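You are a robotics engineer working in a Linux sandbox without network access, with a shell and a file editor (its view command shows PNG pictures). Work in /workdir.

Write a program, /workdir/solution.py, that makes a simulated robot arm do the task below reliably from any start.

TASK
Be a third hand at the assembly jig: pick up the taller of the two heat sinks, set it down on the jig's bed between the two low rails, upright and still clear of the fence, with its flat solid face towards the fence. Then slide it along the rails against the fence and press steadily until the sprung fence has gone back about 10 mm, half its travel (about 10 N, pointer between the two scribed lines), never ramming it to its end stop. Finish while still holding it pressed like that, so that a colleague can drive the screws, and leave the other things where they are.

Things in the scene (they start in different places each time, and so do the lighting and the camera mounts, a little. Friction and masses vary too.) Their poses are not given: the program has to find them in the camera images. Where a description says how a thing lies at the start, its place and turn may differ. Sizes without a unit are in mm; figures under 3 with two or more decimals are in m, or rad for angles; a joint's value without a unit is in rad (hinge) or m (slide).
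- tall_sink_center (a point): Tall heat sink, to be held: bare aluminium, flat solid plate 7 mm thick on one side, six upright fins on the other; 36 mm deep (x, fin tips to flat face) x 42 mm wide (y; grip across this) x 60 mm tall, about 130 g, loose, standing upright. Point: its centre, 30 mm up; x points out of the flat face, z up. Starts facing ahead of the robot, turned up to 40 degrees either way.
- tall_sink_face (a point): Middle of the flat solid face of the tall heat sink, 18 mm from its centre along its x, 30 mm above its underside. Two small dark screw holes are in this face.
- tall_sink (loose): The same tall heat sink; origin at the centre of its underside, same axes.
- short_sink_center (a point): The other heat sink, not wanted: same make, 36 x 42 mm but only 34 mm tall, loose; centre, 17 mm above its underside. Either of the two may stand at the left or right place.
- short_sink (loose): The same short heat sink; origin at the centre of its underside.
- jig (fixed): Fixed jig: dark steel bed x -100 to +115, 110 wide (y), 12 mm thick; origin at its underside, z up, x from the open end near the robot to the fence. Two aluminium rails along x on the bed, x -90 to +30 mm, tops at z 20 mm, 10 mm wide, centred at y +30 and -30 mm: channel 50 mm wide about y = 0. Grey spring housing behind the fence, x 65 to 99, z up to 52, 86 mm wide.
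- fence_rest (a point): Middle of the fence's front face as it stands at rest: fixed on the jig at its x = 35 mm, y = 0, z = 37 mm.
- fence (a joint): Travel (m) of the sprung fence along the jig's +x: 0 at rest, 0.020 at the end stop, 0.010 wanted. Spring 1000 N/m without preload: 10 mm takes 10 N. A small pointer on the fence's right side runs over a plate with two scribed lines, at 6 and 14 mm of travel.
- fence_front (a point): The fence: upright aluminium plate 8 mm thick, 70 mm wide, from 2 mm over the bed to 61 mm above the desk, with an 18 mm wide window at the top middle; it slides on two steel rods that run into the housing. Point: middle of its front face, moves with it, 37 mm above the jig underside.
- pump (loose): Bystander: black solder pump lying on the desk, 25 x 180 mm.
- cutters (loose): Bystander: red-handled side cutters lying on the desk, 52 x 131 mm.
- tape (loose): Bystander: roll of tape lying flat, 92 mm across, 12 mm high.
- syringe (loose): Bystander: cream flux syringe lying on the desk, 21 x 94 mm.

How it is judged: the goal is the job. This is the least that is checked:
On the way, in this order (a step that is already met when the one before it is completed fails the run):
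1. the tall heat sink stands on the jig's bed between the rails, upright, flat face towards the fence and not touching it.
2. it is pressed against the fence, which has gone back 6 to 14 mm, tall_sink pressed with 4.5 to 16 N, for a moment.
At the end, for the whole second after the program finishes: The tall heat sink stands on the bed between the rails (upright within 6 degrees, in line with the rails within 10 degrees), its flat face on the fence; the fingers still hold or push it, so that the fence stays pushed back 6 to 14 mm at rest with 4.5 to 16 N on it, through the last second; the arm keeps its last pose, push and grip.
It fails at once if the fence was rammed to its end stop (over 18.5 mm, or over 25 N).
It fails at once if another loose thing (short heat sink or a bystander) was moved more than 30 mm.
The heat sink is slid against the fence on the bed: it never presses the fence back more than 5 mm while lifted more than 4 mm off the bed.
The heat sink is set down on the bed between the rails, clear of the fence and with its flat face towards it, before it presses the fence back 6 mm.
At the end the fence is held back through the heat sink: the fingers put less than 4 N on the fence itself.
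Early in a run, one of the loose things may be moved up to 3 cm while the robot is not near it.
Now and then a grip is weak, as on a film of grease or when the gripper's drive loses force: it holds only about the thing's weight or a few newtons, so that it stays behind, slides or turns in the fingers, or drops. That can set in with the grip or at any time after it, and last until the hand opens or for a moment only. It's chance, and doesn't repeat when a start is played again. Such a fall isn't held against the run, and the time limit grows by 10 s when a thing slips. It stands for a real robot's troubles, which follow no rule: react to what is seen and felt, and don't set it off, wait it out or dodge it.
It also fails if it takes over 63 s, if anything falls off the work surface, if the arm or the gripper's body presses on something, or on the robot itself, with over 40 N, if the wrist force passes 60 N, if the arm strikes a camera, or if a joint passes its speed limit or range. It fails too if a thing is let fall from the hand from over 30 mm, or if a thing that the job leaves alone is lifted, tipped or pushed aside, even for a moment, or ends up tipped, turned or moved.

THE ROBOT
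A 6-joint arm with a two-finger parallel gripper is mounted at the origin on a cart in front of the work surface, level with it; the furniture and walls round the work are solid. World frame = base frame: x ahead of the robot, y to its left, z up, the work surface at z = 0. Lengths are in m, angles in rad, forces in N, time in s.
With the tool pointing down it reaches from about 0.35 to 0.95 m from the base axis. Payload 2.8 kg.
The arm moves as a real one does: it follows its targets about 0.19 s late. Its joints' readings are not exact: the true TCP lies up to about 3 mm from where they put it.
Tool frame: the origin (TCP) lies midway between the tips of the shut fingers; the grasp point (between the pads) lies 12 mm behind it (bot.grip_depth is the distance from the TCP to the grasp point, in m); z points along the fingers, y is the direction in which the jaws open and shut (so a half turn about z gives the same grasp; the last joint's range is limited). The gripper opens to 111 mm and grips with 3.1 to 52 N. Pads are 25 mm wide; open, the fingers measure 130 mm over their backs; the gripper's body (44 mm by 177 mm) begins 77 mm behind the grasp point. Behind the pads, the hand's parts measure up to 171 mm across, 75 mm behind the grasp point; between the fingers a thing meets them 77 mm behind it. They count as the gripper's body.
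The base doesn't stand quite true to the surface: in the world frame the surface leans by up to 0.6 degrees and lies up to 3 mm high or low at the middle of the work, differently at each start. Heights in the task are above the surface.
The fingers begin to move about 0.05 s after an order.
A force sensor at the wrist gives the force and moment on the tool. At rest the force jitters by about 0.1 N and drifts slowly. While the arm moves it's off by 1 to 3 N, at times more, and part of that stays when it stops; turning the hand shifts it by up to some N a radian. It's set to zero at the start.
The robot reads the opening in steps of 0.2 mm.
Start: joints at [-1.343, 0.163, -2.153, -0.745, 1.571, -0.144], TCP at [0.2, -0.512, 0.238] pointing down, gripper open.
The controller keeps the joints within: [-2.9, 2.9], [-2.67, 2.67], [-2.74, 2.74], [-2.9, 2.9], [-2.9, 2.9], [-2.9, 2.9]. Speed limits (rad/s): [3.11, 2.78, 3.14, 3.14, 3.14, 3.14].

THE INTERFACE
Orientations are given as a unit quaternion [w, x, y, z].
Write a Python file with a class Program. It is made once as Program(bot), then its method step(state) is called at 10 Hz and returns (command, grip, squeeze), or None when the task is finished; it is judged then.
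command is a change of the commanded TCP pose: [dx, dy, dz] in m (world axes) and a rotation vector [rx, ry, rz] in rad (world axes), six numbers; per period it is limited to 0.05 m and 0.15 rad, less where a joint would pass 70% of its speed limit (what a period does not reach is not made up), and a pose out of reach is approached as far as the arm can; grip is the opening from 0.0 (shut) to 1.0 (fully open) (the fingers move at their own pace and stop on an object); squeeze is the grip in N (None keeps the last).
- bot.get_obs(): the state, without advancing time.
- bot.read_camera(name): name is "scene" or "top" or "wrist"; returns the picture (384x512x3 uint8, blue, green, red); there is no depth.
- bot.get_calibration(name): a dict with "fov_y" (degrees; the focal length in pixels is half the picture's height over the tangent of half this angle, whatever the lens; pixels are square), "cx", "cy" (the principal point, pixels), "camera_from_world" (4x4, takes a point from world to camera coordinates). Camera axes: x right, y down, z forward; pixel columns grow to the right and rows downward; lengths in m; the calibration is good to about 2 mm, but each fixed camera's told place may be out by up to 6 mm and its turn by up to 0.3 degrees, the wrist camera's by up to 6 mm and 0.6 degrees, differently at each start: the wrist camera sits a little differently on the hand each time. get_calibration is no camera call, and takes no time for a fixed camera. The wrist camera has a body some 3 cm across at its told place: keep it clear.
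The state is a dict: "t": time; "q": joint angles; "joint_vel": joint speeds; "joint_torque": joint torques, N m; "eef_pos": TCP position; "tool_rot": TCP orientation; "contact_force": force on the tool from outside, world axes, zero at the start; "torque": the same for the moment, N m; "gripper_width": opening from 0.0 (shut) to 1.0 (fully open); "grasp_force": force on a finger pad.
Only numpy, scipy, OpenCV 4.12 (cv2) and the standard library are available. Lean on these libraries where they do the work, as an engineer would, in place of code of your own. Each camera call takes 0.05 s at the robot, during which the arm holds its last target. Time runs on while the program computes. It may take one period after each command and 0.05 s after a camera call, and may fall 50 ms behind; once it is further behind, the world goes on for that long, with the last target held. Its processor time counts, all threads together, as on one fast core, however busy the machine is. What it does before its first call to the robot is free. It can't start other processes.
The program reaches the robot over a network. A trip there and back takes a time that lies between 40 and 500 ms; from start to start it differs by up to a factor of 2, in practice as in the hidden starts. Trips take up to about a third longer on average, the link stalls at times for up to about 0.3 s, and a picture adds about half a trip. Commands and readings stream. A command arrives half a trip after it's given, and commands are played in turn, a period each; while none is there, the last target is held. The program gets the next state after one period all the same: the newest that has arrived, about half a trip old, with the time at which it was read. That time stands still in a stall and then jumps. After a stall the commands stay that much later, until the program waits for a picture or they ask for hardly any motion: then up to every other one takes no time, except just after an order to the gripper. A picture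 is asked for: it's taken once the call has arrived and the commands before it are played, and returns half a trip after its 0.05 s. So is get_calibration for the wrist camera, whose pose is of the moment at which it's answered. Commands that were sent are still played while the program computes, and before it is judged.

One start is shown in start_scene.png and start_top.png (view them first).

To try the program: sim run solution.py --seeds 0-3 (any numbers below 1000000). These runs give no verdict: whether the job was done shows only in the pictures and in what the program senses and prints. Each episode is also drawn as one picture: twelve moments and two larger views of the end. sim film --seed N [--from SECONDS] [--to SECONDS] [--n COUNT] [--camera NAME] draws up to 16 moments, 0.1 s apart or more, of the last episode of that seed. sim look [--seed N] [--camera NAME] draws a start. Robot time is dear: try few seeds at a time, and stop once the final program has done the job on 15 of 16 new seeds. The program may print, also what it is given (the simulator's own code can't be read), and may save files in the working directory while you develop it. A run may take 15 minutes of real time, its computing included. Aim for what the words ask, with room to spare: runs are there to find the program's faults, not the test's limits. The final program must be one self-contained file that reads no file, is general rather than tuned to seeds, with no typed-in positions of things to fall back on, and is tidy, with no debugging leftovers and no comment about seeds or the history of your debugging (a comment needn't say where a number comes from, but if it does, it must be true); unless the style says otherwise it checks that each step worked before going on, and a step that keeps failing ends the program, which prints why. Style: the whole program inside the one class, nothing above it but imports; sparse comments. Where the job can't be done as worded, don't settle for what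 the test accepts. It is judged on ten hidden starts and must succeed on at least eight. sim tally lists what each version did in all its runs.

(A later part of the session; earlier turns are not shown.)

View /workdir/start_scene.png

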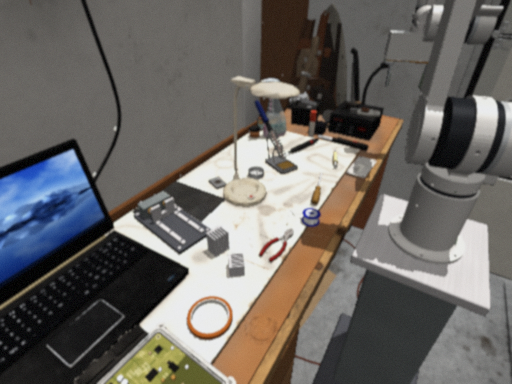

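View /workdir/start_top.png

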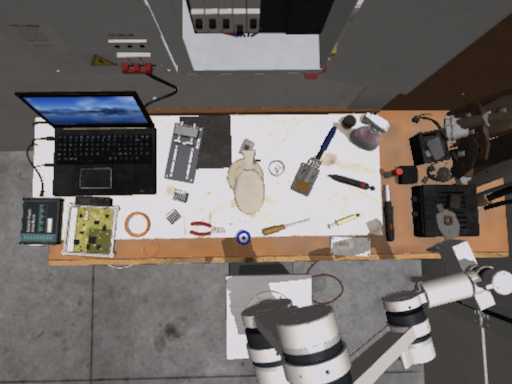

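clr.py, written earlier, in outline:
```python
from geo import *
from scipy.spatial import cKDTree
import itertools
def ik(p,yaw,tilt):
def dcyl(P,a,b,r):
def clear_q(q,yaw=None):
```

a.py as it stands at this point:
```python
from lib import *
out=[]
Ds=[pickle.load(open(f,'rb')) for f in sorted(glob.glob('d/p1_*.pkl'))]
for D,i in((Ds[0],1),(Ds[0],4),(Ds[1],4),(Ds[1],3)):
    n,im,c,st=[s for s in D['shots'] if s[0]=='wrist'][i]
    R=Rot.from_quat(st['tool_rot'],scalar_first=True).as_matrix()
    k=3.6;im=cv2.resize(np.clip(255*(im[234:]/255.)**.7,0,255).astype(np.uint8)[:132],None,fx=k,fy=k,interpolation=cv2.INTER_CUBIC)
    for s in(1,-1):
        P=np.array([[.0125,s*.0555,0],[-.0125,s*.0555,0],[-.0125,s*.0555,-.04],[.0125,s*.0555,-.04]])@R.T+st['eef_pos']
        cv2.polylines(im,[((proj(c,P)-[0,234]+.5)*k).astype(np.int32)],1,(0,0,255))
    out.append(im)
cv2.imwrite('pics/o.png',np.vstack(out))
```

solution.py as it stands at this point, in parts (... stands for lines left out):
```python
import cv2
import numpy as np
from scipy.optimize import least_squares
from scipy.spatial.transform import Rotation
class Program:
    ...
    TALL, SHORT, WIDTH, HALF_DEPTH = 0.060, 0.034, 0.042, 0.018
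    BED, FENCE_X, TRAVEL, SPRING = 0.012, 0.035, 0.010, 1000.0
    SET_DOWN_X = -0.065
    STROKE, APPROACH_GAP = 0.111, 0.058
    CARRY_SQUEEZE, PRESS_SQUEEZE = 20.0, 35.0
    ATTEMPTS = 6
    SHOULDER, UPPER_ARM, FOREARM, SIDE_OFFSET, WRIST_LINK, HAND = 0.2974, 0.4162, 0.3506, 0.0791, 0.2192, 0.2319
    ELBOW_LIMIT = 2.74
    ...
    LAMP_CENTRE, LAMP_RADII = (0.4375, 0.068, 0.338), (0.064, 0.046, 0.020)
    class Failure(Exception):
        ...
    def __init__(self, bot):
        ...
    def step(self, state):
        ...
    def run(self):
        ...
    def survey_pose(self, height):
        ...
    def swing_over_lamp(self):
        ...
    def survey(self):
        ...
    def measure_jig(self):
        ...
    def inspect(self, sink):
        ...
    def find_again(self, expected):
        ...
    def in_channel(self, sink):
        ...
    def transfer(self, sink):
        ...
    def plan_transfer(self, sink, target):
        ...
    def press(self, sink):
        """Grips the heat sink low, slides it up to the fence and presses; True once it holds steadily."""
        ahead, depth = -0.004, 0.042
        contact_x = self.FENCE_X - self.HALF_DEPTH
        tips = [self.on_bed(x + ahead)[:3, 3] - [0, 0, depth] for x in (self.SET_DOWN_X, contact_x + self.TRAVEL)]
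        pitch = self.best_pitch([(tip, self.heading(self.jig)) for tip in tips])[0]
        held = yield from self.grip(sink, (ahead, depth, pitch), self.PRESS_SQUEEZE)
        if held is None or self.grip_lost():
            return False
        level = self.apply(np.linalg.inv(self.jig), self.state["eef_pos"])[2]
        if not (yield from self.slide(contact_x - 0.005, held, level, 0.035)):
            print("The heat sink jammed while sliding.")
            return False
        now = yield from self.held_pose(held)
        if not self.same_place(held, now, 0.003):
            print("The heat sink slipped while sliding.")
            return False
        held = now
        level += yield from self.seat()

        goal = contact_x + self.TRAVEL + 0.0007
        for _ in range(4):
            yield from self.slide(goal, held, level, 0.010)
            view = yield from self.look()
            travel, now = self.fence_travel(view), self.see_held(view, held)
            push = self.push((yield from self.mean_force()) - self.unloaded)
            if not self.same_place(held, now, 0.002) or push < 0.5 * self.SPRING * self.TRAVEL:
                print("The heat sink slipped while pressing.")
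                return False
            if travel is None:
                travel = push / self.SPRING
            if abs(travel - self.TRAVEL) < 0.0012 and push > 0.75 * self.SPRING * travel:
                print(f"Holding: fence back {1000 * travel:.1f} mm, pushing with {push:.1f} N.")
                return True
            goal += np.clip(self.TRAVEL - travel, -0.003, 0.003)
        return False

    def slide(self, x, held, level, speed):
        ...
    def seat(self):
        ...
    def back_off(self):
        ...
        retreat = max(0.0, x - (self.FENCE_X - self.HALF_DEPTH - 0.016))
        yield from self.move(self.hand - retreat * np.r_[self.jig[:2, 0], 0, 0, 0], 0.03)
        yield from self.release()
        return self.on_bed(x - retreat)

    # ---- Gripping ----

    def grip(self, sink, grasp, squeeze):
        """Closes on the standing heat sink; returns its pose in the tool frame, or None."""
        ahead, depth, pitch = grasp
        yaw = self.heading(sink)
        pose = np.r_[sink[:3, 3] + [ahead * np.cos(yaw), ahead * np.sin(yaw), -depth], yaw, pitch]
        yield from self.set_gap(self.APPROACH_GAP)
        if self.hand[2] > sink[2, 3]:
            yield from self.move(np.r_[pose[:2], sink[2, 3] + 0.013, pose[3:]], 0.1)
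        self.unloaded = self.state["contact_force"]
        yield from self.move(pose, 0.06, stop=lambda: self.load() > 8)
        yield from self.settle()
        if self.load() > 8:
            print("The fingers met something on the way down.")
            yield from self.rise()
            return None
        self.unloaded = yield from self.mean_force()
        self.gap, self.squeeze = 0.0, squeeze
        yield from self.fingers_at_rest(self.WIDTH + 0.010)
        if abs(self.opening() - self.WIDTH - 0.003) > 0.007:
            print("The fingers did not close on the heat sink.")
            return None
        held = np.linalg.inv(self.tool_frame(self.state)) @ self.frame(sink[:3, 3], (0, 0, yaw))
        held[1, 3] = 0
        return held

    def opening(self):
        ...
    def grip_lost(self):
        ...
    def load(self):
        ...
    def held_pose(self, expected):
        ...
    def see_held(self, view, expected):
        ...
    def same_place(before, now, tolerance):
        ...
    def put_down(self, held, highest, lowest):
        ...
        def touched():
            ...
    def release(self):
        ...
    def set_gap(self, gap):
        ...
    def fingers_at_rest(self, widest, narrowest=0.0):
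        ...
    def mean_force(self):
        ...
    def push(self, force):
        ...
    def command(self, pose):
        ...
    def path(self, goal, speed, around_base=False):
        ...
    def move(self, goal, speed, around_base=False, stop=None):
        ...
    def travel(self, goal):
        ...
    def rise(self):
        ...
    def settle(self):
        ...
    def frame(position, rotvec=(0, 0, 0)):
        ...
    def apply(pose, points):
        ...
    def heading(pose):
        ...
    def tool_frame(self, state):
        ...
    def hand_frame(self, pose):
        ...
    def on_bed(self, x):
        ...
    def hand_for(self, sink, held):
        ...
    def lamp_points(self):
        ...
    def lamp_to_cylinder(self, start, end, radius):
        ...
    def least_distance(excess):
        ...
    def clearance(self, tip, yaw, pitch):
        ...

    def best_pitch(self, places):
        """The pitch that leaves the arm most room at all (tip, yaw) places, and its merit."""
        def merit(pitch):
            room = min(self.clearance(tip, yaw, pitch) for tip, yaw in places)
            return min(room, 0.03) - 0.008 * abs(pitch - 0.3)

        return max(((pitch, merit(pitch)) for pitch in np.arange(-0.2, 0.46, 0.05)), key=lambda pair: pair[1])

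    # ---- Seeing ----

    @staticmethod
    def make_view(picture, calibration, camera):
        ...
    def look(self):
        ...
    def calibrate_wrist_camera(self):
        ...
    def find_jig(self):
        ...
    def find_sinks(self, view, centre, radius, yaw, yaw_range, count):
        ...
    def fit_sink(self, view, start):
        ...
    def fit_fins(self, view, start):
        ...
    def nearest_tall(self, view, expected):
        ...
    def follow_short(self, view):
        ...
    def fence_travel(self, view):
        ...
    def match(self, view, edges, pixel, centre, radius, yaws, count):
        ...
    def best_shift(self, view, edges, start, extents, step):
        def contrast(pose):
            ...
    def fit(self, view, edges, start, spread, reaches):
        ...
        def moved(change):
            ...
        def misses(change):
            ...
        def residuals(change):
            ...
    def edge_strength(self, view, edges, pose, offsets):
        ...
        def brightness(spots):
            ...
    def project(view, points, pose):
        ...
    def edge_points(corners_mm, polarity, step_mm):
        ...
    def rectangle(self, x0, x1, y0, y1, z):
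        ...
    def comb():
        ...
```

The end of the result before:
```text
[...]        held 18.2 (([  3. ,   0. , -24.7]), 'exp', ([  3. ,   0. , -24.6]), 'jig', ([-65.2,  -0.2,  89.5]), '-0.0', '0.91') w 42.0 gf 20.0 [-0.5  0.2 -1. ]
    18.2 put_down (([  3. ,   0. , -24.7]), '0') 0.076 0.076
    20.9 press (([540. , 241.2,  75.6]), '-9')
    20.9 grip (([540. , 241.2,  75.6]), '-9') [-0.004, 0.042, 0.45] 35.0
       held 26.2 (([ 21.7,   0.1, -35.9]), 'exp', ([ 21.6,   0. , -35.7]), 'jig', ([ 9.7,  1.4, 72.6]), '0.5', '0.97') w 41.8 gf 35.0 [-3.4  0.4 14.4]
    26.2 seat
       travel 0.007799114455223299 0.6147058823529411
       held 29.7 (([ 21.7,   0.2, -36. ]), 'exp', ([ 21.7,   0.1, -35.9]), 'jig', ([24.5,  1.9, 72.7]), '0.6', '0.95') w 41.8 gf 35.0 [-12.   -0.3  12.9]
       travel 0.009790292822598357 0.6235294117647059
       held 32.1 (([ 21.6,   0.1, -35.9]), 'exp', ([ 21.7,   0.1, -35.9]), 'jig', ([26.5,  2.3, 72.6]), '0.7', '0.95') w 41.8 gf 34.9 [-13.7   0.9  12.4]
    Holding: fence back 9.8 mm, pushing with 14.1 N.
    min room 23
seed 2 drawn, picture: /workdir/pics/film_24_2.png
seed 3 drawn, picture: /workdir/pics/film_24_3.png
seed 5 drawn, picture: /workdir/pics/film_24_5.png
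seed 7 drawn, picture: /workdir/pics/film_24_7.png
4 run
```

```bash
cd /workdir; cat > a.py <<'E'
from clr import *
import sys
np.set_printoptions(precision=1,suppress=True,linewidth=190)
D=pickle.load(open(sys.argv[1],'rb'));J=np.linalg.inv(D['jig'])
L=D['log']
for i,(st,h,g) in enumerate(L):
    if float(sys.argv[2])<st['t']<float(sys.argv[3]) and i%2==0:
        h=L[i-5][1];q=ik(h[:3],h[3],h[4])
        print('%.1f'%st['t'],(J[:3,:3]@h[:3]+J[:3,3])*1e3,(J[:3,:3]@st['eef_pos']+J[:3,3])*1e3,'q2 %.4f'%q[1],'err mrad',(st['q']-q)[:5]*1e3,'F',J[:3,:3]@st['contact_force'],'T',J[:3,:3]@st['torque'],'tau',st['joint_torque'][:5])
E
python3 a.py d/r_1799218704918.pkl 26 39; echo;  python3 a.py d/r_1799218704326.pkl 22 29
```

```text
26.3 [-58.1   0.1  47.1] [-57.8  -0.3  48. ] q2 0.9011 err mrad [-0.7 -0.4 -0.7 -2.9 -0.5] F [-0.2 -0.2 -0.3] T [-0.   0.2  0. ] tau [-14.5 -13.6  11.6  -3.9   0.9]
26.5 [-58.1   0.1  47.1] [-57.7  -0.2  47.7] q2 0.9011 err mrad [-0.7  3.2 -0.7 -9.7 -0.5] F [-0.5  0.5 -0.4] T [-0.   0.2  0. ] tau [-8.9  9.9  5.6 -9.8 -0. ]
26.7 [-59.1   0.1  45.4] [-55.1  -1.3  47.2] q2 0.9204 err mrad [ -2.9  22.    3.  -49.6  -3.2] F [ 0.7  0.2 -0. ] T [-0.   0.2 -0. ] tau [ 13.3  21.4  -9.7 -10.2  -1.1]
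26.9 [-63.    0.   38.7] [-59.5  -3.6  37.1] q2 0.9970 err mrad [ -5.8  33.7   6.9 -57.3  -4.8] F [ 0.2  0.2 -0.7] T [-0.   0.3  0. ] tau [ 15.3 -16.2  -8.2  -9.2  -1. ]
27.1 [-66.9  -0.1  32. ] [-63.9  -4.1  29.9] q2 1.0769 err mrad [-9.1  8.2  6.4 -4.6  2.6] F [-0.2 -0.3 -1. ] T [-0.   0.3 -0. ] tau [ 15.8 -35.5  -7.8  -8.5  -1.1]
27.3 [-68.   -0.1  30.2] [-65.6  -2.3  31.1] q2 1.0982 err mrad [-5.5 -2.2  2.5  3.1  1.8] F [-0.4  0.4 -0.6] T [-0.   0.3 -0. ] tau [ 14.6 -16.4  -9.5  -8.3  -1. ]
27.5 [-68.   -0.1  30.2] [-66.8  -0.8  31.9] q2 1.0982 err mrad [-2.  -2.2  0.4 -0.9  0.4] F [-0.1 -0.2 -0.6] T [-0.   0.3  0. ] tau [ 14.6 -10.8  -9.7  -8.4  -1. ]
27.7 [-68.   -0.1  30.2] [-67.3  -0.4  31.7] q2 1.0982 err mrad [-0.9 -1.9 -0.4 -1.7 -0.1] F [-0.1 -0.8 -0.4] T [ 0.   0.3 -0. ] tau [14.9 -8.1 -9.8 -8.4 -1. ]
27.9 [-68.   -0.1  30.2] [-67.9  -0.5  30.7] q2 1.0982 err mrad [-0.7 -0.1 -0.6 -1.8 -0.2] F [-0.1 -0.4 -0.5] T [-0.   0.3 -0. ] tau [ 15.  -11.6  -9.8  -8.5  -1. ]
28.1 [-68.   -0.1  30.2] [-67.9  -0.6  30.7] q2 1.0982 err mrad [-0.7 -0.1 -0.7 -1.7 -0.5] F [ 0.  -0.5 -0.8] T [0.  0.3 0. ] tau [ 15.  -11.2 -10.   -8.6  -0.9]
28.3 [-68.   -0.1  30.2] [-67.9  -0.6  30.7] q2 1.0982 err mrad [-0.7 -0.1 -0.7 -1.8 -0.5] F [-0.2 -0.3 -0.8] T [0.  0.4 0. ] tau [ 14.9 -11.3 -10.1  -8.7  -0.9]
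28.5 [-68.   -0.1  30.2] [-67.9  -0.6  30.7] q2 1.0982 err mrad [-0.7 -0.1 -0.7 -1.8 -0.6] F [ 0.  -0.4 -0.8] T [0.  0.3 0. ] tau [  7.6 -21.4   8.4  -2.2  -0.7]
28.7 [-62.8  -0.1  30. ] [-63.    0.9  30.7] q2 1.0955 err mrad [ 2.4  2.4  0.4 -6.4 -1.9] F [-3.5 -0.4 16. ] T [-0.2 -0.4 -0.1] tau [ -6.7 -41.1   8.8   4.1   0.1]
28.9 [-55.9  -0.1  29.9] [-56.9   2.7  30.8] q2 1.0921 err mrad [  6.4   4.7   0.2 -12.   -3.7] F [-4.8 -1.  24.8] T [-0.2 -0.8 -0.1] tau [-18.4 -46.1   8.1   6.7   0.7]
29.1 [-48.9  -0.1  29.9] [-50.8   3.1  30.8] q2 1.0887 err mrad [  7.6   4.3  -1.5 -12.6  -4.8] F [-4.9 -0.6 22.3] T [ 0.1 -0.7 -0. ] tau [-16.1 -45.8   8.4   6.    1. ]
29.3 [-42.   -0.   30.5] [-43.1   3.1  30.9] q2 1.0837 err mrad [ 6.9  3.8  1.1 -7.7 -4.1] F [-3.9  0.1 19.9] T [ 0.2 -0.6  0. ] tau [-15.9 -47.6   9.2   4.9   0.9]
29.5 [-35.1  -0.   31.4] [-36.8   3.1  30.9] q2 1.0786 err mrad [ 7.2  5.2  0.2 -8.8 -4.1] F [-3.7  0.1 16.3] T [ 0.2 -0.5  0. ] tau [-15.7 -48.1   9.7   4.3   0.9]
29.7 [-28.2  -0.   31.5] [-30.8   3.2  31. ] q2 1.0760 err mrad [  7.6   5.7  -1.9 -11.5  -4.3] F [-3.   0.2 16.8] T [ 0.2 -0.5  0. ] tau [-15.8 -48.6   9.8   4.5   0.9]
29.9 [-21.3  -0.   31.5] [-23.    3.3  31. ] q2 1.0742 err mrad [ 7.3  5.5  0.3 -9.4 -4.2] F [-2.  -0.8 18.3] T [ 0.2 -0.5  0. ] tau [-15.8 -48.5   9.9   4.7   0.9]
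30.1 [-14.4   0.   31.5] [-15.8   3.4  31.1] q2 1.0728 err mrad [ 7.2  5.4  0.8 -9.1 -4.2] F [-3.3  0.  18.7] T [ 0.2 -0.6  0. ] tau [-15.8 -48.4  10.1   4.8   0.9]
30.3 [-7.4  0.  31.5] [-9.9  3.5 31.1] q2 1.0717 err mrad [  7.7   5.6  -1.7 -12.1  -4.4] F [-4.5 -0.7 18.2] T [ 0.2 -0.6 -0. ] tau [-15.9 -48.2  10.2   4.9   0.9]
30.5 [-0.5  0.  31.5] [-3.2  3.6 31.2] q2 1.0709 err mrad [  7.9   5.6  -2.4 -13.1  -4.5] F [-4.  -0.9 18.2] T [ 0.2 -0.6  0. ] tau [-15.9 -48.1  10.3   5.    0.9]
30.7 [ 6.4  0.1 31.5] [ 3.2  3.6 31.3] q2 1.0705 err mrad [  8.1   5.5  -4.  -14.9  -4.6] F [-3.6  0.2 19.4] T [ 0.2 -0.6  0. ] tau [-15.2 -48.2   9.1   4.7   0.9]
30.9 [ 8.1  0.1 31.5] [ 4.6  3.6 31.3] q2 1.0705 err mrad [  8.2   5.5  -4.8 -15.7  -4.7] F [-3.6 -0.2 19.7] T [ 0.2 -0.6  0. ] tau [-15.6 -48.3   9.8   4.9   0.9]
31.1 [ 8.1  0.1 31.5] [ 4.8  3.6 31.3] q2 1.0705 err mrad [  8.2   5.4  -4.2 -15.1  -4.7] F [-4.2 -0.  20.1] T [ 0.1 -0.5 -0. ] tau [-15.6 -48.2  10.    4.9   1. ]
31.3 [ 8.1  0.1 31.5] [ 4.8  3.6 31.3] q2 1.0705 err mrad [  8.2   5.5  -4.2 -15.1  -4.7] F [-4.3 -0.2 20.1] T [ 0.1 -0.5 -0. ] tau [-15.6 -48.2  10.1   4.9   1. ]
31.5 [ 8.1  0.1 31.5] [ 4.8  3.7 31.3] q2 1.0705 err mrad [  8.2   5.5  -4.2 -15.1  -4.7] F [-4.4 -0.4 20. ] T [ 0.2 -0.5 -0. ] tau [-15.6 -48.2  10.1   5.    1. ]
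31.7 [ 8.1  0.1 31.5] [ 4.9  3.6 31.3] q2 1.0705 err mrad [  8.2   5.4  -4.2 -15.   -4.7] F [-4.5 -0.1 19.9] T [ 0.2 -0.5  0. ] tau [-15.6 -48.2  10.1   5.    1. ]
31.9 [ 8.1  0.1 31.5] [ 4.8  3.6 31.3] q2 1.0705 err mrad [  8.2   5.5  -4.2 -15.1  -4.7] F [-4.4 -0.1 20. ] T [ 0.1 -0.5  0. ] tau [-15.6 -48.2  10.1   5.    0.9]
32.5 [ 8.1  0.1 31.5] [ 4.8  3.6 31.2] q2 1.0705 err mrad [  8.2   5.5  -4.2 -15.1  -4.7] F [-4.4  0.  20.1] T [ 0.2 -0.5 -0. ] tau [-15.7 -48.2  10.2   5.    0.9]
32.6 [ 8.1  0.1 31.5] [ 5.   3.7 31.3] q2 1.0705 err mrad [  8.2   5.5  -3.7 -14.6  -4.7] F [-3.9 -0.8 20.6] T [ 0.1 -0.7 -0. ] tau [-16.8 -48.3  10.7   5.2   1. ]
32.8 [ 9.6  0.1 31.5] [ 6.5  4.1 31.3] q2 1.0704 err mrad [  8.9   5.5  -3.3 -14.3  -5. ] F [-3.8 -0.7 19.9] T [ 0.1 -0.7 -0.1] tau [-19.  -48.4  10.    5.    1.1]
33.1 [11.5  0.1 31.5] [ 8.8  3.9 31.3] q2 1.0704 err mrad [  8.1   5.5  -2.7 -13.8  -4.4] F [-4.1  0.4 20.4] T [ 0.2 -0.6  0. ] tau [-16.  -48.5  10.1   5.1   0.9]
33.3 [13.5  0.1 31.5] [10.7  3.8 31.3] q2 1.0704 err mrad [  8.    5.5  -2.9 -14.1  -4.5] F [-3.9 -0.  20.5] T [ 0.2 -0.6  0. ] tau [-15.8 -48.5  10.1   5.2   0.9]
33.5 [15.4  0.1 31.5] [12.7  3.9 31.3] q2 1.0705 err mrad [  8.1   5.5  -2.8 -14.1  -4.5] F [-5.9 -0.8 21.5] T [ 0.1 -0.4 -0. ] tau [-16.  -48.3  10.6   5.3   1. ]
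33.7 [17.3  0.1 31.5] [14.4  3.9 31.4] q2 1.0706 err mrad [  8.2   5.4  -3.3 -14.5  -4.7] F [-7.5 -0.2 22.4] T [ 0.1 -0.1 -0.1] tau [-16.2 -48.   11.2   5.4   1. ]
33.9 [19.3  0.1 31.5] [16.4  3.9 31.4] q2 1.0706 err mrad [  8.1   5.3  -3.2 -14.3  -4.7] F [-10.3  -0.7  23.7] T [ 0.   0.2 -0.2] tau [-16.4 -47.6  12.    5.6   1. ]
34.1 [21.2  0.1 31.5] [18.2  3.9 31.4] q2 1.0708 err mrad [  8.2   5.2  -3.6 -14.6  -4.7] F [-11.7  -1.7  24.8] T [-0.   0.4 -0.2] tau [-16.6 -47.   12.7   5.6   1. ]
34.2 [23.2  0.2 31.5] [19.5  4.  31.4] q2 1.0709 err mrad [  8.6   5.1  -5.4 -16.2  -4.9] F [-12.7  -1.5  25.2] T [-0.1  0.6 -0.3] tau [-16.6 -46.7  12.7   5.6   1. ]
34.5 [23.6  0.2 31.5] [20.   4.  31.4] q2 1.0709 err mrad [  8.6   5.   -5.5 -16.2  -4.8] F [-13.5  -1.5  25.8] T [-0.1  0.7 -0.3] tau [-16.7 -46.7  13.1   5.7   1. ]
34.6 [23.6  0.2 31.5] [20.   4.  31.4] q2 1.0709 err mrad [  8.6   5.   -5.4 -16.1  -4.8] F [-13.9  -1.8  25.9] T [-0.1  0.7 -0.3] tau [-16.7 -46.7  13.3   5.7   1. ]
34.9 [23.6  0.2 31.5] [20.   4.  31.4] q2 1.0709 err mrad [  8.5   5.   -5.4 -16.1  -4.8] F [-13.9  -1.6  25.8] T [-0.1  0.7 -0.3] tau [-16.7 -46.7  13.3   5.7   1. ]
35.1 [23.6  0.2 31.5] [19.9  4.  31.4] q2 1.0709 err mrad [  8.6   5.   -5.5 -16.1  -4.8] F [-13.9  -1.7  26. ] T [-0.1  0.7 -0.3] tau [-16.7 -46.7  13.3   5.7   1. ]
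35.3 [23.6  0.2 31.5] [20.   4.  31.4] q2 1.0709 err mrad [  8.6   5.   -5.5 -16.1  -4.8] F [-13.9  -1.7  26. ] T [-0.1  0.7 -0.3] tau [-16.7 -46.7  13.3   5.7   1. ]
35.5 [23.6  0.2 31.5] [20.   4.  31.4] q2 1.0709 err mrad [  8.6   5.   -5.4 -16.1  -4.8] F [-13.7  -1.6  25.9] T [-0.1  0.7 -0.3] tau [-16.7 -46.7  13.3   5.7   1. ]
36.0 [23.6  0.2 31.5] [20.   4.  31.4] q2 1.0709 err mrad [  8.6   5.   -5.4 -16.1  -4.8] F [-14.   -1.8  26. ] T [-0.1  0.7 -0.3] tau [-16.7 -46.7  13.3   5.7   1. ]
36.2 [23.6  0.2 31.5] [20.   4.  31.4] q2 1.0709 err mrad [  8.6   5.   -5.5 -16.2  -4.8] F [-13.9  -1.6  25.7] T [-0.1  0.7 -0.3] tau [-16.7 -46.7  13.4   5.8   1. ]
36.4 [23.6  0.2 31.5] [20.2  4.  31.4] q2 1.0709 err mrad [  8.5   4.9  -4.7 -15.3  -4.9] F [-14.   -2.5  26.8] T [-0.2  0.6 -0.4] tau [-17.8 -46.4  13.5   5.9   1. ]
36.6 [24.7  0.2 31.5] [21.5  4.4 31.4] q2 1.0710 err mrad [  9.    4.9  -3.8 -14.4  -5.1] F [-15.2  -2.6  26.2] T [-0.3  0.8 -0.5] tau [-19.7 -45.8  13.8   5.7   1.1]
36.8 [26.1  0.2 31.5] [22.4  4.5 31.5] q2 1.0712 err mrad [  9.    4.7  -5.3 -15.7  -4. ] F [-16.1  -0.6  26.4] T [ 0.1  1.  -0.2] tau [-17.7 -45.6  13.8   5.7   0.7]
37.0 [26.5  0.2 31.5] [22.5  4.5 31.4] q2 1.0712 err mrad [  9.1   4.8  -5.9 -16.2  -4. ] F [-16.3  -0.7  26.5] T [ 0.   1.1 -0.2] tau [-18.1 -45.6  14.    5.7   0.7]
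37.2 [26.5  0.2 31.5] [22.6  4.5 31.4] q2 1.0712 err mrad [  9.    4.8  -5.8 -16.1  -4.1] F [-16.8  -0.8  26.9] T [ 0.   1.1 -0.2] tau [-18.1 -45.5  14.2   5.8   0.7]
37.4 [26.5  0.2 31.5] [22.6  4.5 31.4] q2 1.0712 err mrad [  9.    4.7  -5.8 -16.1  -4.1] F [-16.9  -0.7  27. ] T [-0.   1.1 -0.2] tau [-18.1 -45.5  14.2   5.8   0.7]
37.6 [26.5  0.2 31.5] [22.6  4.5 31.4] q2 1.0712 err mrad [  9.    4.8  -5.8 -16.1  -4. ] F [-16.6  -0.9  26.9] T [ 0.   1.1 -0.2] tau [-18.1 -45.5  14.2   5.8   0.7]
37.8 [26.5  0.2 31.5] [22.6  4.5 31.5] q2 1.0712 err mrad [  9.1   4.7  -5.8 -16.2  -4. ] F [-16.8  -0.8  27. ] T [ 0.   1.1 -0.2] tau [-18.1 -45.5  14.2   5.8   0.7]
38.0 [26.5  0.2 31.5] [22.6  4.5 31.4] q2 1.0712 err mrad [  9.    4.7  -5.8 -16.1  -4. ] F [-16.9  -0.8  26.9] T [ 0.   1.1 -0.2] tau [-18.1 -45.5  14.2   5.8   0.7]
38.6 [26.5  0.2 31.5] [22.5  4.5 31.3] q2 1.0712 err mrad [  9.1   4.8  -5.8 -16.1  -4. ] F [-16.7  -0.9  26.8] T [-0.   1.1 -0.2] tau [-18.1 -45.5  14.2   5.8   0.7]

22.0 [-59.5   0.1  45.6] [-59.4  -0.3  45.7] q2 0.8647 err mrad [-0.4  0.5 -0.5 -1.8 -0.9] F [ 0.8 -0.8  0.4] T [ 0.   0.2 -0. ] tau [-10.    1.7   7.1  -4.5   0.5]
22.2 [-60.7   0.1  43.4] [-60.7  -1.4  40. ] q2 0.8716 err mrad [ -1.8  10.9   0.2 -10.   -0.6] F [0.6 0.2 0.6] T [-0.   0.2  0. ] tau [ 9.  -2.5  0.6 -8.7  0.1]
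22.4 [-64.7   0.2  35.8] [-62.9  -1.7  33.6] q2 0.8965 err mrad [-4.7  7.6  2.2 -5.8  0.3] F [ 0.9 -0.6  0.5] T [0.  0.2 0. ] tau [ 16.1 -17.1  -7.   -8.7  -0.5]
22.6 [-67.4   0.2  30.7] [-66.6  -0.3  30.8] q2 0.9133 err mrad [-2.   0.1  0.5 -0.4  0.9] F [ 0.1 -0.8  0.1] T [0.  0.2 0. ] tau [ 14.1 -13.   -7.   -8.6  -1.2]
22.8 [-67.7   0.2  30.2] [-67.1   0.   31.2] q2 0.9147 err mrad [-0.8 -1.3 -0.4 -1.  -0.3] F [ 0.1 -0.2 -0. ] T [ 0.   0.2 -0. ] tau [ 14.6 -10.7  -7.3  -8.6  -1.1]
23.0 [-67.7   0.2  30.2] [-67.3  -0.   31.2] q2 0.9147 err mrad [-0.5 -1.2 -0.8 -1.3 -0.6] F [ 0.1 -0.   0.3] T [ 0.   0.2 -0. ] tau [14.7 -8.6 -7.3 -8.6 -1.1]
23.2 [-67.7   0.2  30.2] [-67.4  -0.1  31.2] q2 0.9147 err mrad [-0.5 -1.3 -0.9 -1.3 -0.9] F [-0.8  0.9  0.4] T [0.2 0.3 0.1] tau [14.6 -6.9 -7.4 -8.6 -1. ]
23.4 [-67.7   0.2  30.2] [-67.3  -0.1  31.2] q2 0.9147 err mrad [-0.5 -1.3 -0.9 -1.3 -1. ] F [ 0.   0.  -0.1] T [0.  0.2 0. ] tau [14.8 -4.8 -7.5 -8.6 -1. ]
23.6 [-67.7   0.2  30.2] [-67.3  -0.   31.2] q2 0.9147 err mrad [-0.4 -0.5 -0.8 -2.8 -1. ] F [-1.8 -1.   8.6] T [-0.1  0.1 -0.1] tau [10.1 -7.6 -3.5 -6.6 -1. ]
23.8 [-65.9   0.2  30.2] [-67.2   0.   31.2] q2 0.9149 err mrad [ 1.7 -0.6 -4.  -5.6 -1.5] F [-0.7 -1.2  5.8] T [-0.2  0.1 -0.1] tau [-10.3  -6.8  14.8  -0.7  -0.5]
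24.0 [-59.    0.2  30.2] [-60.4   1.2  31.2] q2 0.9148 err mrad [ 4.2 -0.6 -1.8 -3.8 -3.4] F [-1.3 -0.5  3.1] T [0.1 0.2 0. ] tau [-17.6  -9.8  13.    0.6   0.8]
24.2 [-52.1   0.1  30.4] [-50.6   0.2  31.3] q2 0.9142 err mrad [-0.8 -0.1  2.  -1.  -2. ] F [-0.9 -0.1  5.6] T [0.1 0.2 0. ] tau [-15.2 -11.4  13.1   0.9   0.7]
24.4 [-45.1   0.1  30.4] [-43.2  -0.1  31.3] q2 0.9145 err mrad [-1.7 -0.2  2.9  0.4 -1.6] F [-1.7 -0.5  4.7] T [0.1 0.2 0. ] tau [-16.2 -10.3  13.7   0.9   0.7]
24.6 [-38.2   0.   30.4] [-35.9  -0.2  31.3] q2 0.9149 err mrad [-2.4 -0.6  3.6  1.9 -1. ] F [-1.   0.   3.9] T [0.1 0.2 0. ] tau [-16.1  -8.7  13.9   0.8   0.7]
24.8 [-31.3   0.   30.5] [-29.   -0.4  31.3] q2 0.9154 err mrad [-2.7 -1.1  3.4  2.8 -0.6] F [-0.9  0.4  1.3] T [0.1 0.2 0. ] tau [-15.8  -4.6  14.7   0.2   0.7]
25.0 [-24.4  -0.   30.5] [-21.5  -0.4  31.3] q2 0.9161 err mrad [-3.2 -0.2  4.6  2.3 -0.6] F [-1.8  0.9  5.6] T [ 0.   0.2 -0. ] tau [-16.1  -8.5  14.1   1.2   0.8]
25.2 [-17.5  -0.1  30.5] [-14.6  -0.3  31.4] q2 0.9171 err mrad [-3.  -0.2  4.7  2.3 -0.5] F [-1.7  0.4  5.7] T [0.  0.2 0. ] tau [-15.9  -8.1  14.2   1.1   0.8]
25.4 [-10.5  -0.1  30.4] [-9.6 -0.4 31.4] q2 0.9184 err mrad [-1.  -0.6  0.4 -1.3 -1. ] F [-2.   0.   6.3] T [ 0.   0.2 -0. ] tau [-16.8  -7.9  15.    1.2   0.8]
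25.6 [-3.6 -0.1 30.5] [-3.5 -0.4 31.4] q2 0.9196 err mrad [-0.1 -0.8 -1.3 -2.6 -1.2] F [-2.   0.1  5.9] T [0.  0.2 0. ] tau [-16.3  -8.4  14.8   1.1   0.8]
25.8 [ 3.3 -0.2 30.6] [ 2.7 -0.4 31.5] q2 0.9209 err mrad [ 0.6 -0.9 -2.8 -3.9 -1.3] F [-2.1  0.   6. ] T [ 0.   0.2 -0. ] tau [-16.   -8.8  14.9   1.1   0.8]
26.0 [ 8.5 -0.2 30.7] [ 7.7 -0.6 31.5] q2 0.9219 err mrad [ 0.6 -0.8 -3.4 -4.4 -1.4] F [-1.1 -0.2  5.1] T [0.1 0.2 0. ] tau [-14.7  -9.8  14.1   0.8   0.8]
26.4 [ 8.5 -0.2 30.7] [ 9.  -0.6 31.5] q2 0.9219 err mrad [-0.6 -0.6 -0.6 -2.  -1.2] F [-1.3 -0.4  5.1] T [ 0.   0.2 -0. ] tau [-15.5  -9.3  14.8   0.9   0.8]
26.7 [ 8.5 -0.2 30.7] [ 9.  -0.6 31.5] q2 0.9219 err mrad [-0.6 -0.7 -0.6 -1.9 -1.2] F [-1.3 -0.5  5.4] T [0.  0.2 0. ] tau [-16.1  -9.2  15.6   1.1   0.8]
26.9 [10.  -0.2 30.7] [ 9.8 -0.4 31.5] q2 0.9221 err mrad [ 0.3 -0.9 -1.6 -2.3 -1.4] F [-1.5 -0.1  3.9] T [0.1 0.2 0. ] tau [-16.3  -8.   15.    0.6   0.9]
27.1 [11.9 -0.1 30.8] [11.6 -0.7 31.5] q2 0.9225 err mrad [-0.1 -1.2 -2.2 -2.1 -1. ] F [-1.1 -0.1  1.8] T [0.1 0.2 0. ] tau [-15.4  -5.5  15.7   0.2   0.7]
27.3 [13.9 -0.1 30.8] [13.6 -0.5 31.5] q2 0.9229 err mrad [ 0.1 -0.5 -2.1 -3.4 -1. ] F [-3.4 -0.5  7.5] T [-0.1  0.4 -0.1] tau [-16.2  -9.2  15.4   1.2   0.8]
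27.5 [15.8 -0.1 30.8] [15.3 -0.3 31.5] q2 0.9235 err mrad [ 0.4 -0.8 -2.4 -3.4 -0.8] F [-5.6 -1.   8.7] T [-0.2  0.7 -0.1] tau [-16.9  -8.2  16.2   1.2   0.7]
27.7 [17.7 -0.  30.8] [17.  -0.2 31.5] q2 0.9241 err mrad [ 0.6 -0.9 -2.7 -3.6 -0.6] F [-7.8 -1.  10.9] T [-0.3  1.  -0.2] tau [-17.5  -8.1  16.8   1.3   0.6]
27.9 [19.7 -0.  30.9] [18.5 -0.1 31.5] q2 0.9242 err mrad [ 1.1 -0.8 -3.6 -4.3 -0.5] F [-9.6 -1.9 11.2] T [-0.3  1.3 -0.3] tau [-17.9  -8.   17.4   1.3   0.5]
28.1 [21.6  0.  31.1] [20.3 -0.1 31.5] q2 0.9242 err mrad [ 1.  -0.7 -3.6 -3.7 -0.1] F [-11.3  -1.9  11.7] T [-0.4  1.6 -0.3] tau [-18.5  -8.3  18.3   1.1   0.4]
28.7 [23.6  0.1 31.4] [23.   0.  31.6] q2 0.9241 err mrad [ 0.2 -0.5 -1.5 -0.9  0.5] F [-13.8  -3.   12.6] T [-0.5  2.  -0.4] tau [-19.1 -10.4  19.3   1.    0.3]
```

```bash
cd /workdir; python3 - <<'E'
s=open('solution.py').read()
def rep(a,b):
    global s
    assert s.count(a)==1,a
    s=s.replace(a,b)
rep("ahead, depth = -0.004, 0.042","ahead, depth = -0.004, 0.040")
rep("(ahead, depth, pitch), self.PRESS_SQUEEZE)","(ahead, depth, pitch), self.PRESS_SQUEEZE, run_up=0.014)")
rep('''    def grip(self, sink, grasp, squeeze):
        """Closes on the standing heat sink; returns its pose in the tool frame, or None."""
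''','''    def grip(self, sink, grasp, squeeze, run_up=0.0):
        """Closes on the standing heat sink; returns its pose in the tool frame, or None.

        A run-up from behind takes up the joints' friction, so that a slide then starts straight.
        """
''')
rep("""        pose = np.r_[sink[:3, 3] + [ahead * np.cos(yaw), ahead * np.sin(yaw), -depth], yaw, pitch]
""","""        forward = np.array([np.cos(yaw), np.sin(yaw), 0, 0, 0])
        pose = np.r_[sink[:3, 3] - [0, 0, depth], yaw, pitch] + ahead * forward
""")
rep("""        yield from self.move(pose, 0.06, stop=lambda: self.load() > 8)
""","""        yield from self.move(pose - run_up * forward, 0.06, stop=lambda: self.load() > 8)
        if run_up:
            yield from self.move(pose, 0.02, stop=lambda: self.load() > 8)
""")
rep("min(room, 0.03) - 0.008 * abs(pitch - 0.3)","min(room, 0.018) - 0.01 * abs(pitch - 0.25)")
rep("np.arange(-0.2, 0.46, 0.05)","np.arange(-0.2, 0.41, 0.05)")
open('solution.py','w').write(s)
E
python3 mkdev.py; sim run dev.py --seeds 3,7,31,42 | sed 's/array//g'
```

```text
seed 3: stopped at 20.32 s: the program stopped with an error, or used up its computing time (20.32 s, 0.72 s of it while the program computed)
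  peaks (forces smoothed over 0.04 s; joint_speed as a share of its limit): {'wrist_N': 8.8, 'joint_speed': 0.47}
  printed:
    Traceback (most recent call last):
      File "/workdir/dev.py", line 708, in step
        r=super().step(st);s.D['log'].append((st,s.hand.copy(),s.gap));s.n+=1
      File "/workdir/dev.py", line 48, in step
        command = next(self.job)
      File "/workdir/dev.py", line 68, in run
        elif (yield from self.press(sink)):
              ^^^^^^^^^^^^^^^^^^^^^^^^^^^
      File "/workdir/dev.py", line 725, in f
        print('%.1f'%s.state['t'],n,*[(x[:3,3]*1e3,'%.0f'%np.degrees(s.heading(x))) if getattr(x,'shape',0)==(4,4) else np.round(x,3).tolist() for x in a]);r=yield from getattr(Base,n)(s,*a);return r
                                                                                                                                                              ^^^^^^^^^^^^^^^^^^^^^^^^^^^^^^^^
      File "/workdir/dev.py", line 203, in press
        held = yield from self.grip(sink, (ahead, depth, pitch), self.PRESS_SQUEEZE, run_up=0.014)
                          ~~~~~~~~~^^^^^^^^^^^^^^^^^^^^^^^^^^^^^^^^^^^^^^^^^^^^^^^^^^^^^^^^^^^^^^^
    TypeError: wrap.<locals>.f() got an unexpected keyword argument 'run_up'
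    /workdir/d/r_1799218954062.pkl
    8.6 inspect (([460. , 336.9,  55.6]), '-20')
    10.4 transfer (([458.9, 337.4,  59.2]), '-19')
    10.4 grip (([458.9, 337.4,  59.2]), '-19') [0.004, 0.024, 0.25] 20.0
       held 15.5 (([  1.2,   0.1, -23.4]), 'exp', ([  1.2,   0. , -23.8]), 'jig', ([-142. ,  104.5,   87.5]), '-21.2', '0.77') w 42.0 gf 20.0 [ 0.1 -0.3 -2.2]
       held 17.6 (([  1.3,   0.1, -23.8]), 'exp', ([  1.2,   0.1, -23.4]), 'jig', ([-65.4,  -0.4,  88.8]), '0.2', '0.83') w 42.0 gf 20.0 [ 0.  -0.  -2.1]
    17.6 put_down (([  1.3,   0.1, -23.8]), '-0') 0.071 0.071
    20.2 press (([539.7, 234.7,  71.4]), '2')
seed 7: stopped at 20.80 s: the program stopped with an error, or used up its computing time (20.8 s, 0.83 s of it while the program computed)
  peaks (forces smoothed over 0.04 s; joint_speed as a share of its limit): {'wrist_N': 8.29, 'joint_speed': 0.47}
  printed:
    Traceback (most recent call last):
      File "/workdir/dev.py", line 708, in step
        r=super().step(st);s.D['log'].append((st,s.hand.copy(),s.gap));s.n+=1
      File "/workdir/dev.py", line 48, in step
        command = next(self.job)
      File "/workdir/dev.py", line 68, in run
        elif (yield from self.press(sink)):
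              ^^^^^^^^^^^^^^^^^^^^^^^^^^^
      File "/workdir/dev.py", line 725, in f
        print('%.1f'%s.state['t'],n,*[(x[:3,3]*1e3,'%.0f'%np.degrees(s.heading(x))) if getattr(x,'shape',0)==(4,4) else np.round(x,3).tolist() for x in a]);r=yield from getattr(Base,n)(s,*a);return r
                                                                                                                                                              ^^^^^^^^^^^^^^^^^^^^^^^^^^^^^^^^
      File "/workdir/dev.py", line 203, in press
        held = yield from self.grip(sink, (ahead, depth, pitch), self.PRESS_SQUEEZE, run_up=0.014)
                          ~~~~~~~~~^^^^^^^^^^^^^^^^^^^^^^^^^^^^^^^^^^^^^^^^^^^^^^^^^^^^^^^^^^^^^^^
    TypeError: wrap.<locals>.f() got an unexpected keyword argument 'run_up'
    /workdir/d/r_1799218954335.pkl
    8.8 inspect (([447.6, 336.3,  59.7]), '24')
    10.6 transfer (([447. , 336.9,  62.9]), '24')
    10.6 grip (([447. , 336.9,  62.9]), '24') [0.004, 0.024, 0.25] 20.0
       held 16.0 (([  2.1,   0. , -24.8]), 'exp', ([  1.7,   0. , -23.8]), 'jig', ([-169.9,   80.9,   88.1]), '31.8', '0.88') w 42.0 gf 20.0 [-0.5  0.1 -0.9]
       held 18.1 (([  2.2,   0. , -24.9]), 'exp', ([  2.1,   0. , -24.8]), 'jig', ([-65.3,  -0.3,  89.7]), '0.0', '0.90') w 42.0 gf 20.0 [-0.4  0.4 -1.3]
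    18.1 put_down (([  2.2,   0. , -24.9]), '-0') 0.076 0.076
    20.7 press (([540.1, 241.2,  75.6]), '-9')
seed 31: stopped at 20.72 s: the program stopped with an error, or used up its computing time (20.72 s, 1.09 s of it while the program computed)
  peaks (forces smoothed over 0.04 s; joint_speed as a share of its limit): {'wrist_N': 8.69, 'joint_speed': 0.45}
  printed:
    Traceback (most recent call last):
      File "/workdir/dev.py", line 708, in step
        r=super().step(st);s.D['log'].append((st,s.hand.copy(),s.gap));s.n+=1
      File "/workdir/dev.py", line 48, in step
        command = next(self.job)
      File "/workdir/dev.py", line 68, in run
        elif (yield from self.press(sink)):
              ^^^^^^^^^^^^^^^^^^^^^^^^^^^
      File "/workdir/dev.py", line 725, in f
        print('%.1f'%s.state['t'],n,*[(x[:3,3]*1e3,'%.0f'%np.degrees(s.heading(x))) if getattr(x,'shape',0)==(4,4) else np.round(x,3).tolist() for x in a]);r=yield from getattr(Base,n)(s,*a);return r
                                                                                                                                                              ^^^^^^^^^^^^^^^^^^^^^^^^^^^^^^^^
      File "/workdir/dev.py", line 203, in press
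        held = yield from self.grip(sink, (ahead, depth, pitch), self.PRESS_SQUEEZE, run_up=0.014)
                          ~~~~~~~~~^^^^^^^^^^^^^^^^^^^^^^^^^^^^^^^^^^^^^^^^^^^^^^^^^^^^^^^^^^^^^^^
    TypeError: wrap.<locals>.f() got an unexpected keyword argument 'run_up'
    /workdir/d/r_1799218955403.pkl
    8.8 inspect (([442.3, 257. ,  59.5]), '-26')
    10.8 transfer (([441.1, 257.6,  61.1]), '-26')
    10.8 grip (([441.1, 257.6,  61.1]), '-26') [0.004, 0.024, 0.25] 20.0
       held 16.0 (([  1.4,   0.2, -24.4]), 'exp', ([  1.1,   0. , -23.7]), 'jig', ([-175.4,   14.7,   88.3]), '-25.2', '0.94') w 42.0 gf 20.0 [-0.5 -0.3 -1.8]
       held 17.9 (([  1.4,   0.2, -24.7]), 'exp', ([  1.4,   0.2, -24.4]), 'jig', ([-65.2,  -0.4,  89.8]), '-0.0', '0.89') w 42.0 gf 20.0 [-0.6 -0.4 -1.6]
    17.9 put_down (([  1.4,   0.2, -24.7]), '0') 0.075 0.075
    20.7 press (([551.6, 239.6,  75.1]), '-1')
seed 42: stopped at 20.49 s: the program stopped with an error, or used up its computing time (20.49 s, 0.86 s of it while the program computed)
  peaks (forces smoothed over 0.04 s; joint_speed as a share of its limit): {'wrist_N': 9.76, 'joint_speed': 0.48}
  printed:
    Traceback (most recent call last):
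      File "/workdir/dev.py", line 708, in step
        r=super().step(st);s.D['log'].append((st,s.hand.copy(),s.gap));s.n+=1
      File "/workdir/dev.py", line 48, in step
        command = next(self.job)
      File "/workdir/dev.py", line 68, in run
        elif (yield from self.press(sink)):
              ^^^^^^^^^^^^^^^^^^^^^^^^^^^
      File "/workdir/dev.py", line 725, in f
        print('%.1f'%s.state['t'],n,*[(x[:3,3]*1e3,'%.0f'%np.degrees(s.heading(x))) if getattr(x,'shape',0)==(4,4) else np.round(x,3).tolist() for x in a]);r=yield from getattr(Base,n)(s,*a);return r
                                                                                                                                                              ^^^^^^^^^^^^^^^^^^^^^^^^^^^^^^^^
      File "/workdir/dev.py", line 203, in press
        held = yield from self.grip(sink, (ahead, depth, pitch), self.PRESS_SQUEEZE, run_up=0.014)
                          ~~~~~~~~~^^^^^^^^^^^^^^^^^^^^^^^^^^^^^^^^^^^^^^^^^^^^^^^^^^^^^^^^^^^^^^^
    TypeError: wrap.<locals>.f() got an unexpected keyword argument 'run_up'
    /workdir/d/r_1799218955634.pkl
    8.9 inspect (([399.8, 210.6,  61.5]), '-3')
    10.6 transfer (([398.5, 211.8,  63.3]), '-3')
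    10.6 grip (([398.5, 211.8,  63.3]), '-3') [0.004, 0.024, 0.25] 20.0
       held 15.9 (([  1.6,  -0.1, -24.5]), 'exp', ([  1.4,   0. , -23.8]), 'jig', ([-160. ,  -20.3,   87.6]), '-8.4', '0.93') w 42.0 gf 20.0 [-0.1 -0.1 -1.4]
       held 17.7 (([  1.8,  -0.1, -24.7]), 'exp', ([  1.6,  -0.1, -24.5]), 'jig', ([-65.3,  -0.5,  89.2]), '0.0', '0.95') w 42.0 gf 20.0 [ 0.2 -0.  -1.5]
    17.7 put_down (([  1.8,  -0.1, -24.7]), '-0') 0.076 0.076
    20.4 press (([491.9, 240. ,  75.9]), '5')
seed 3 drawn, picture: /workdir/pics/film_28_3.png
seed 7 drawn, picture: /workdir/pics/film_28_7.png
seed 31 drawn, picture: /workdir/pics/film_28_31.png
seed 42 drawn, picture: /workdir/pics/film_28_42.png
4 run
```

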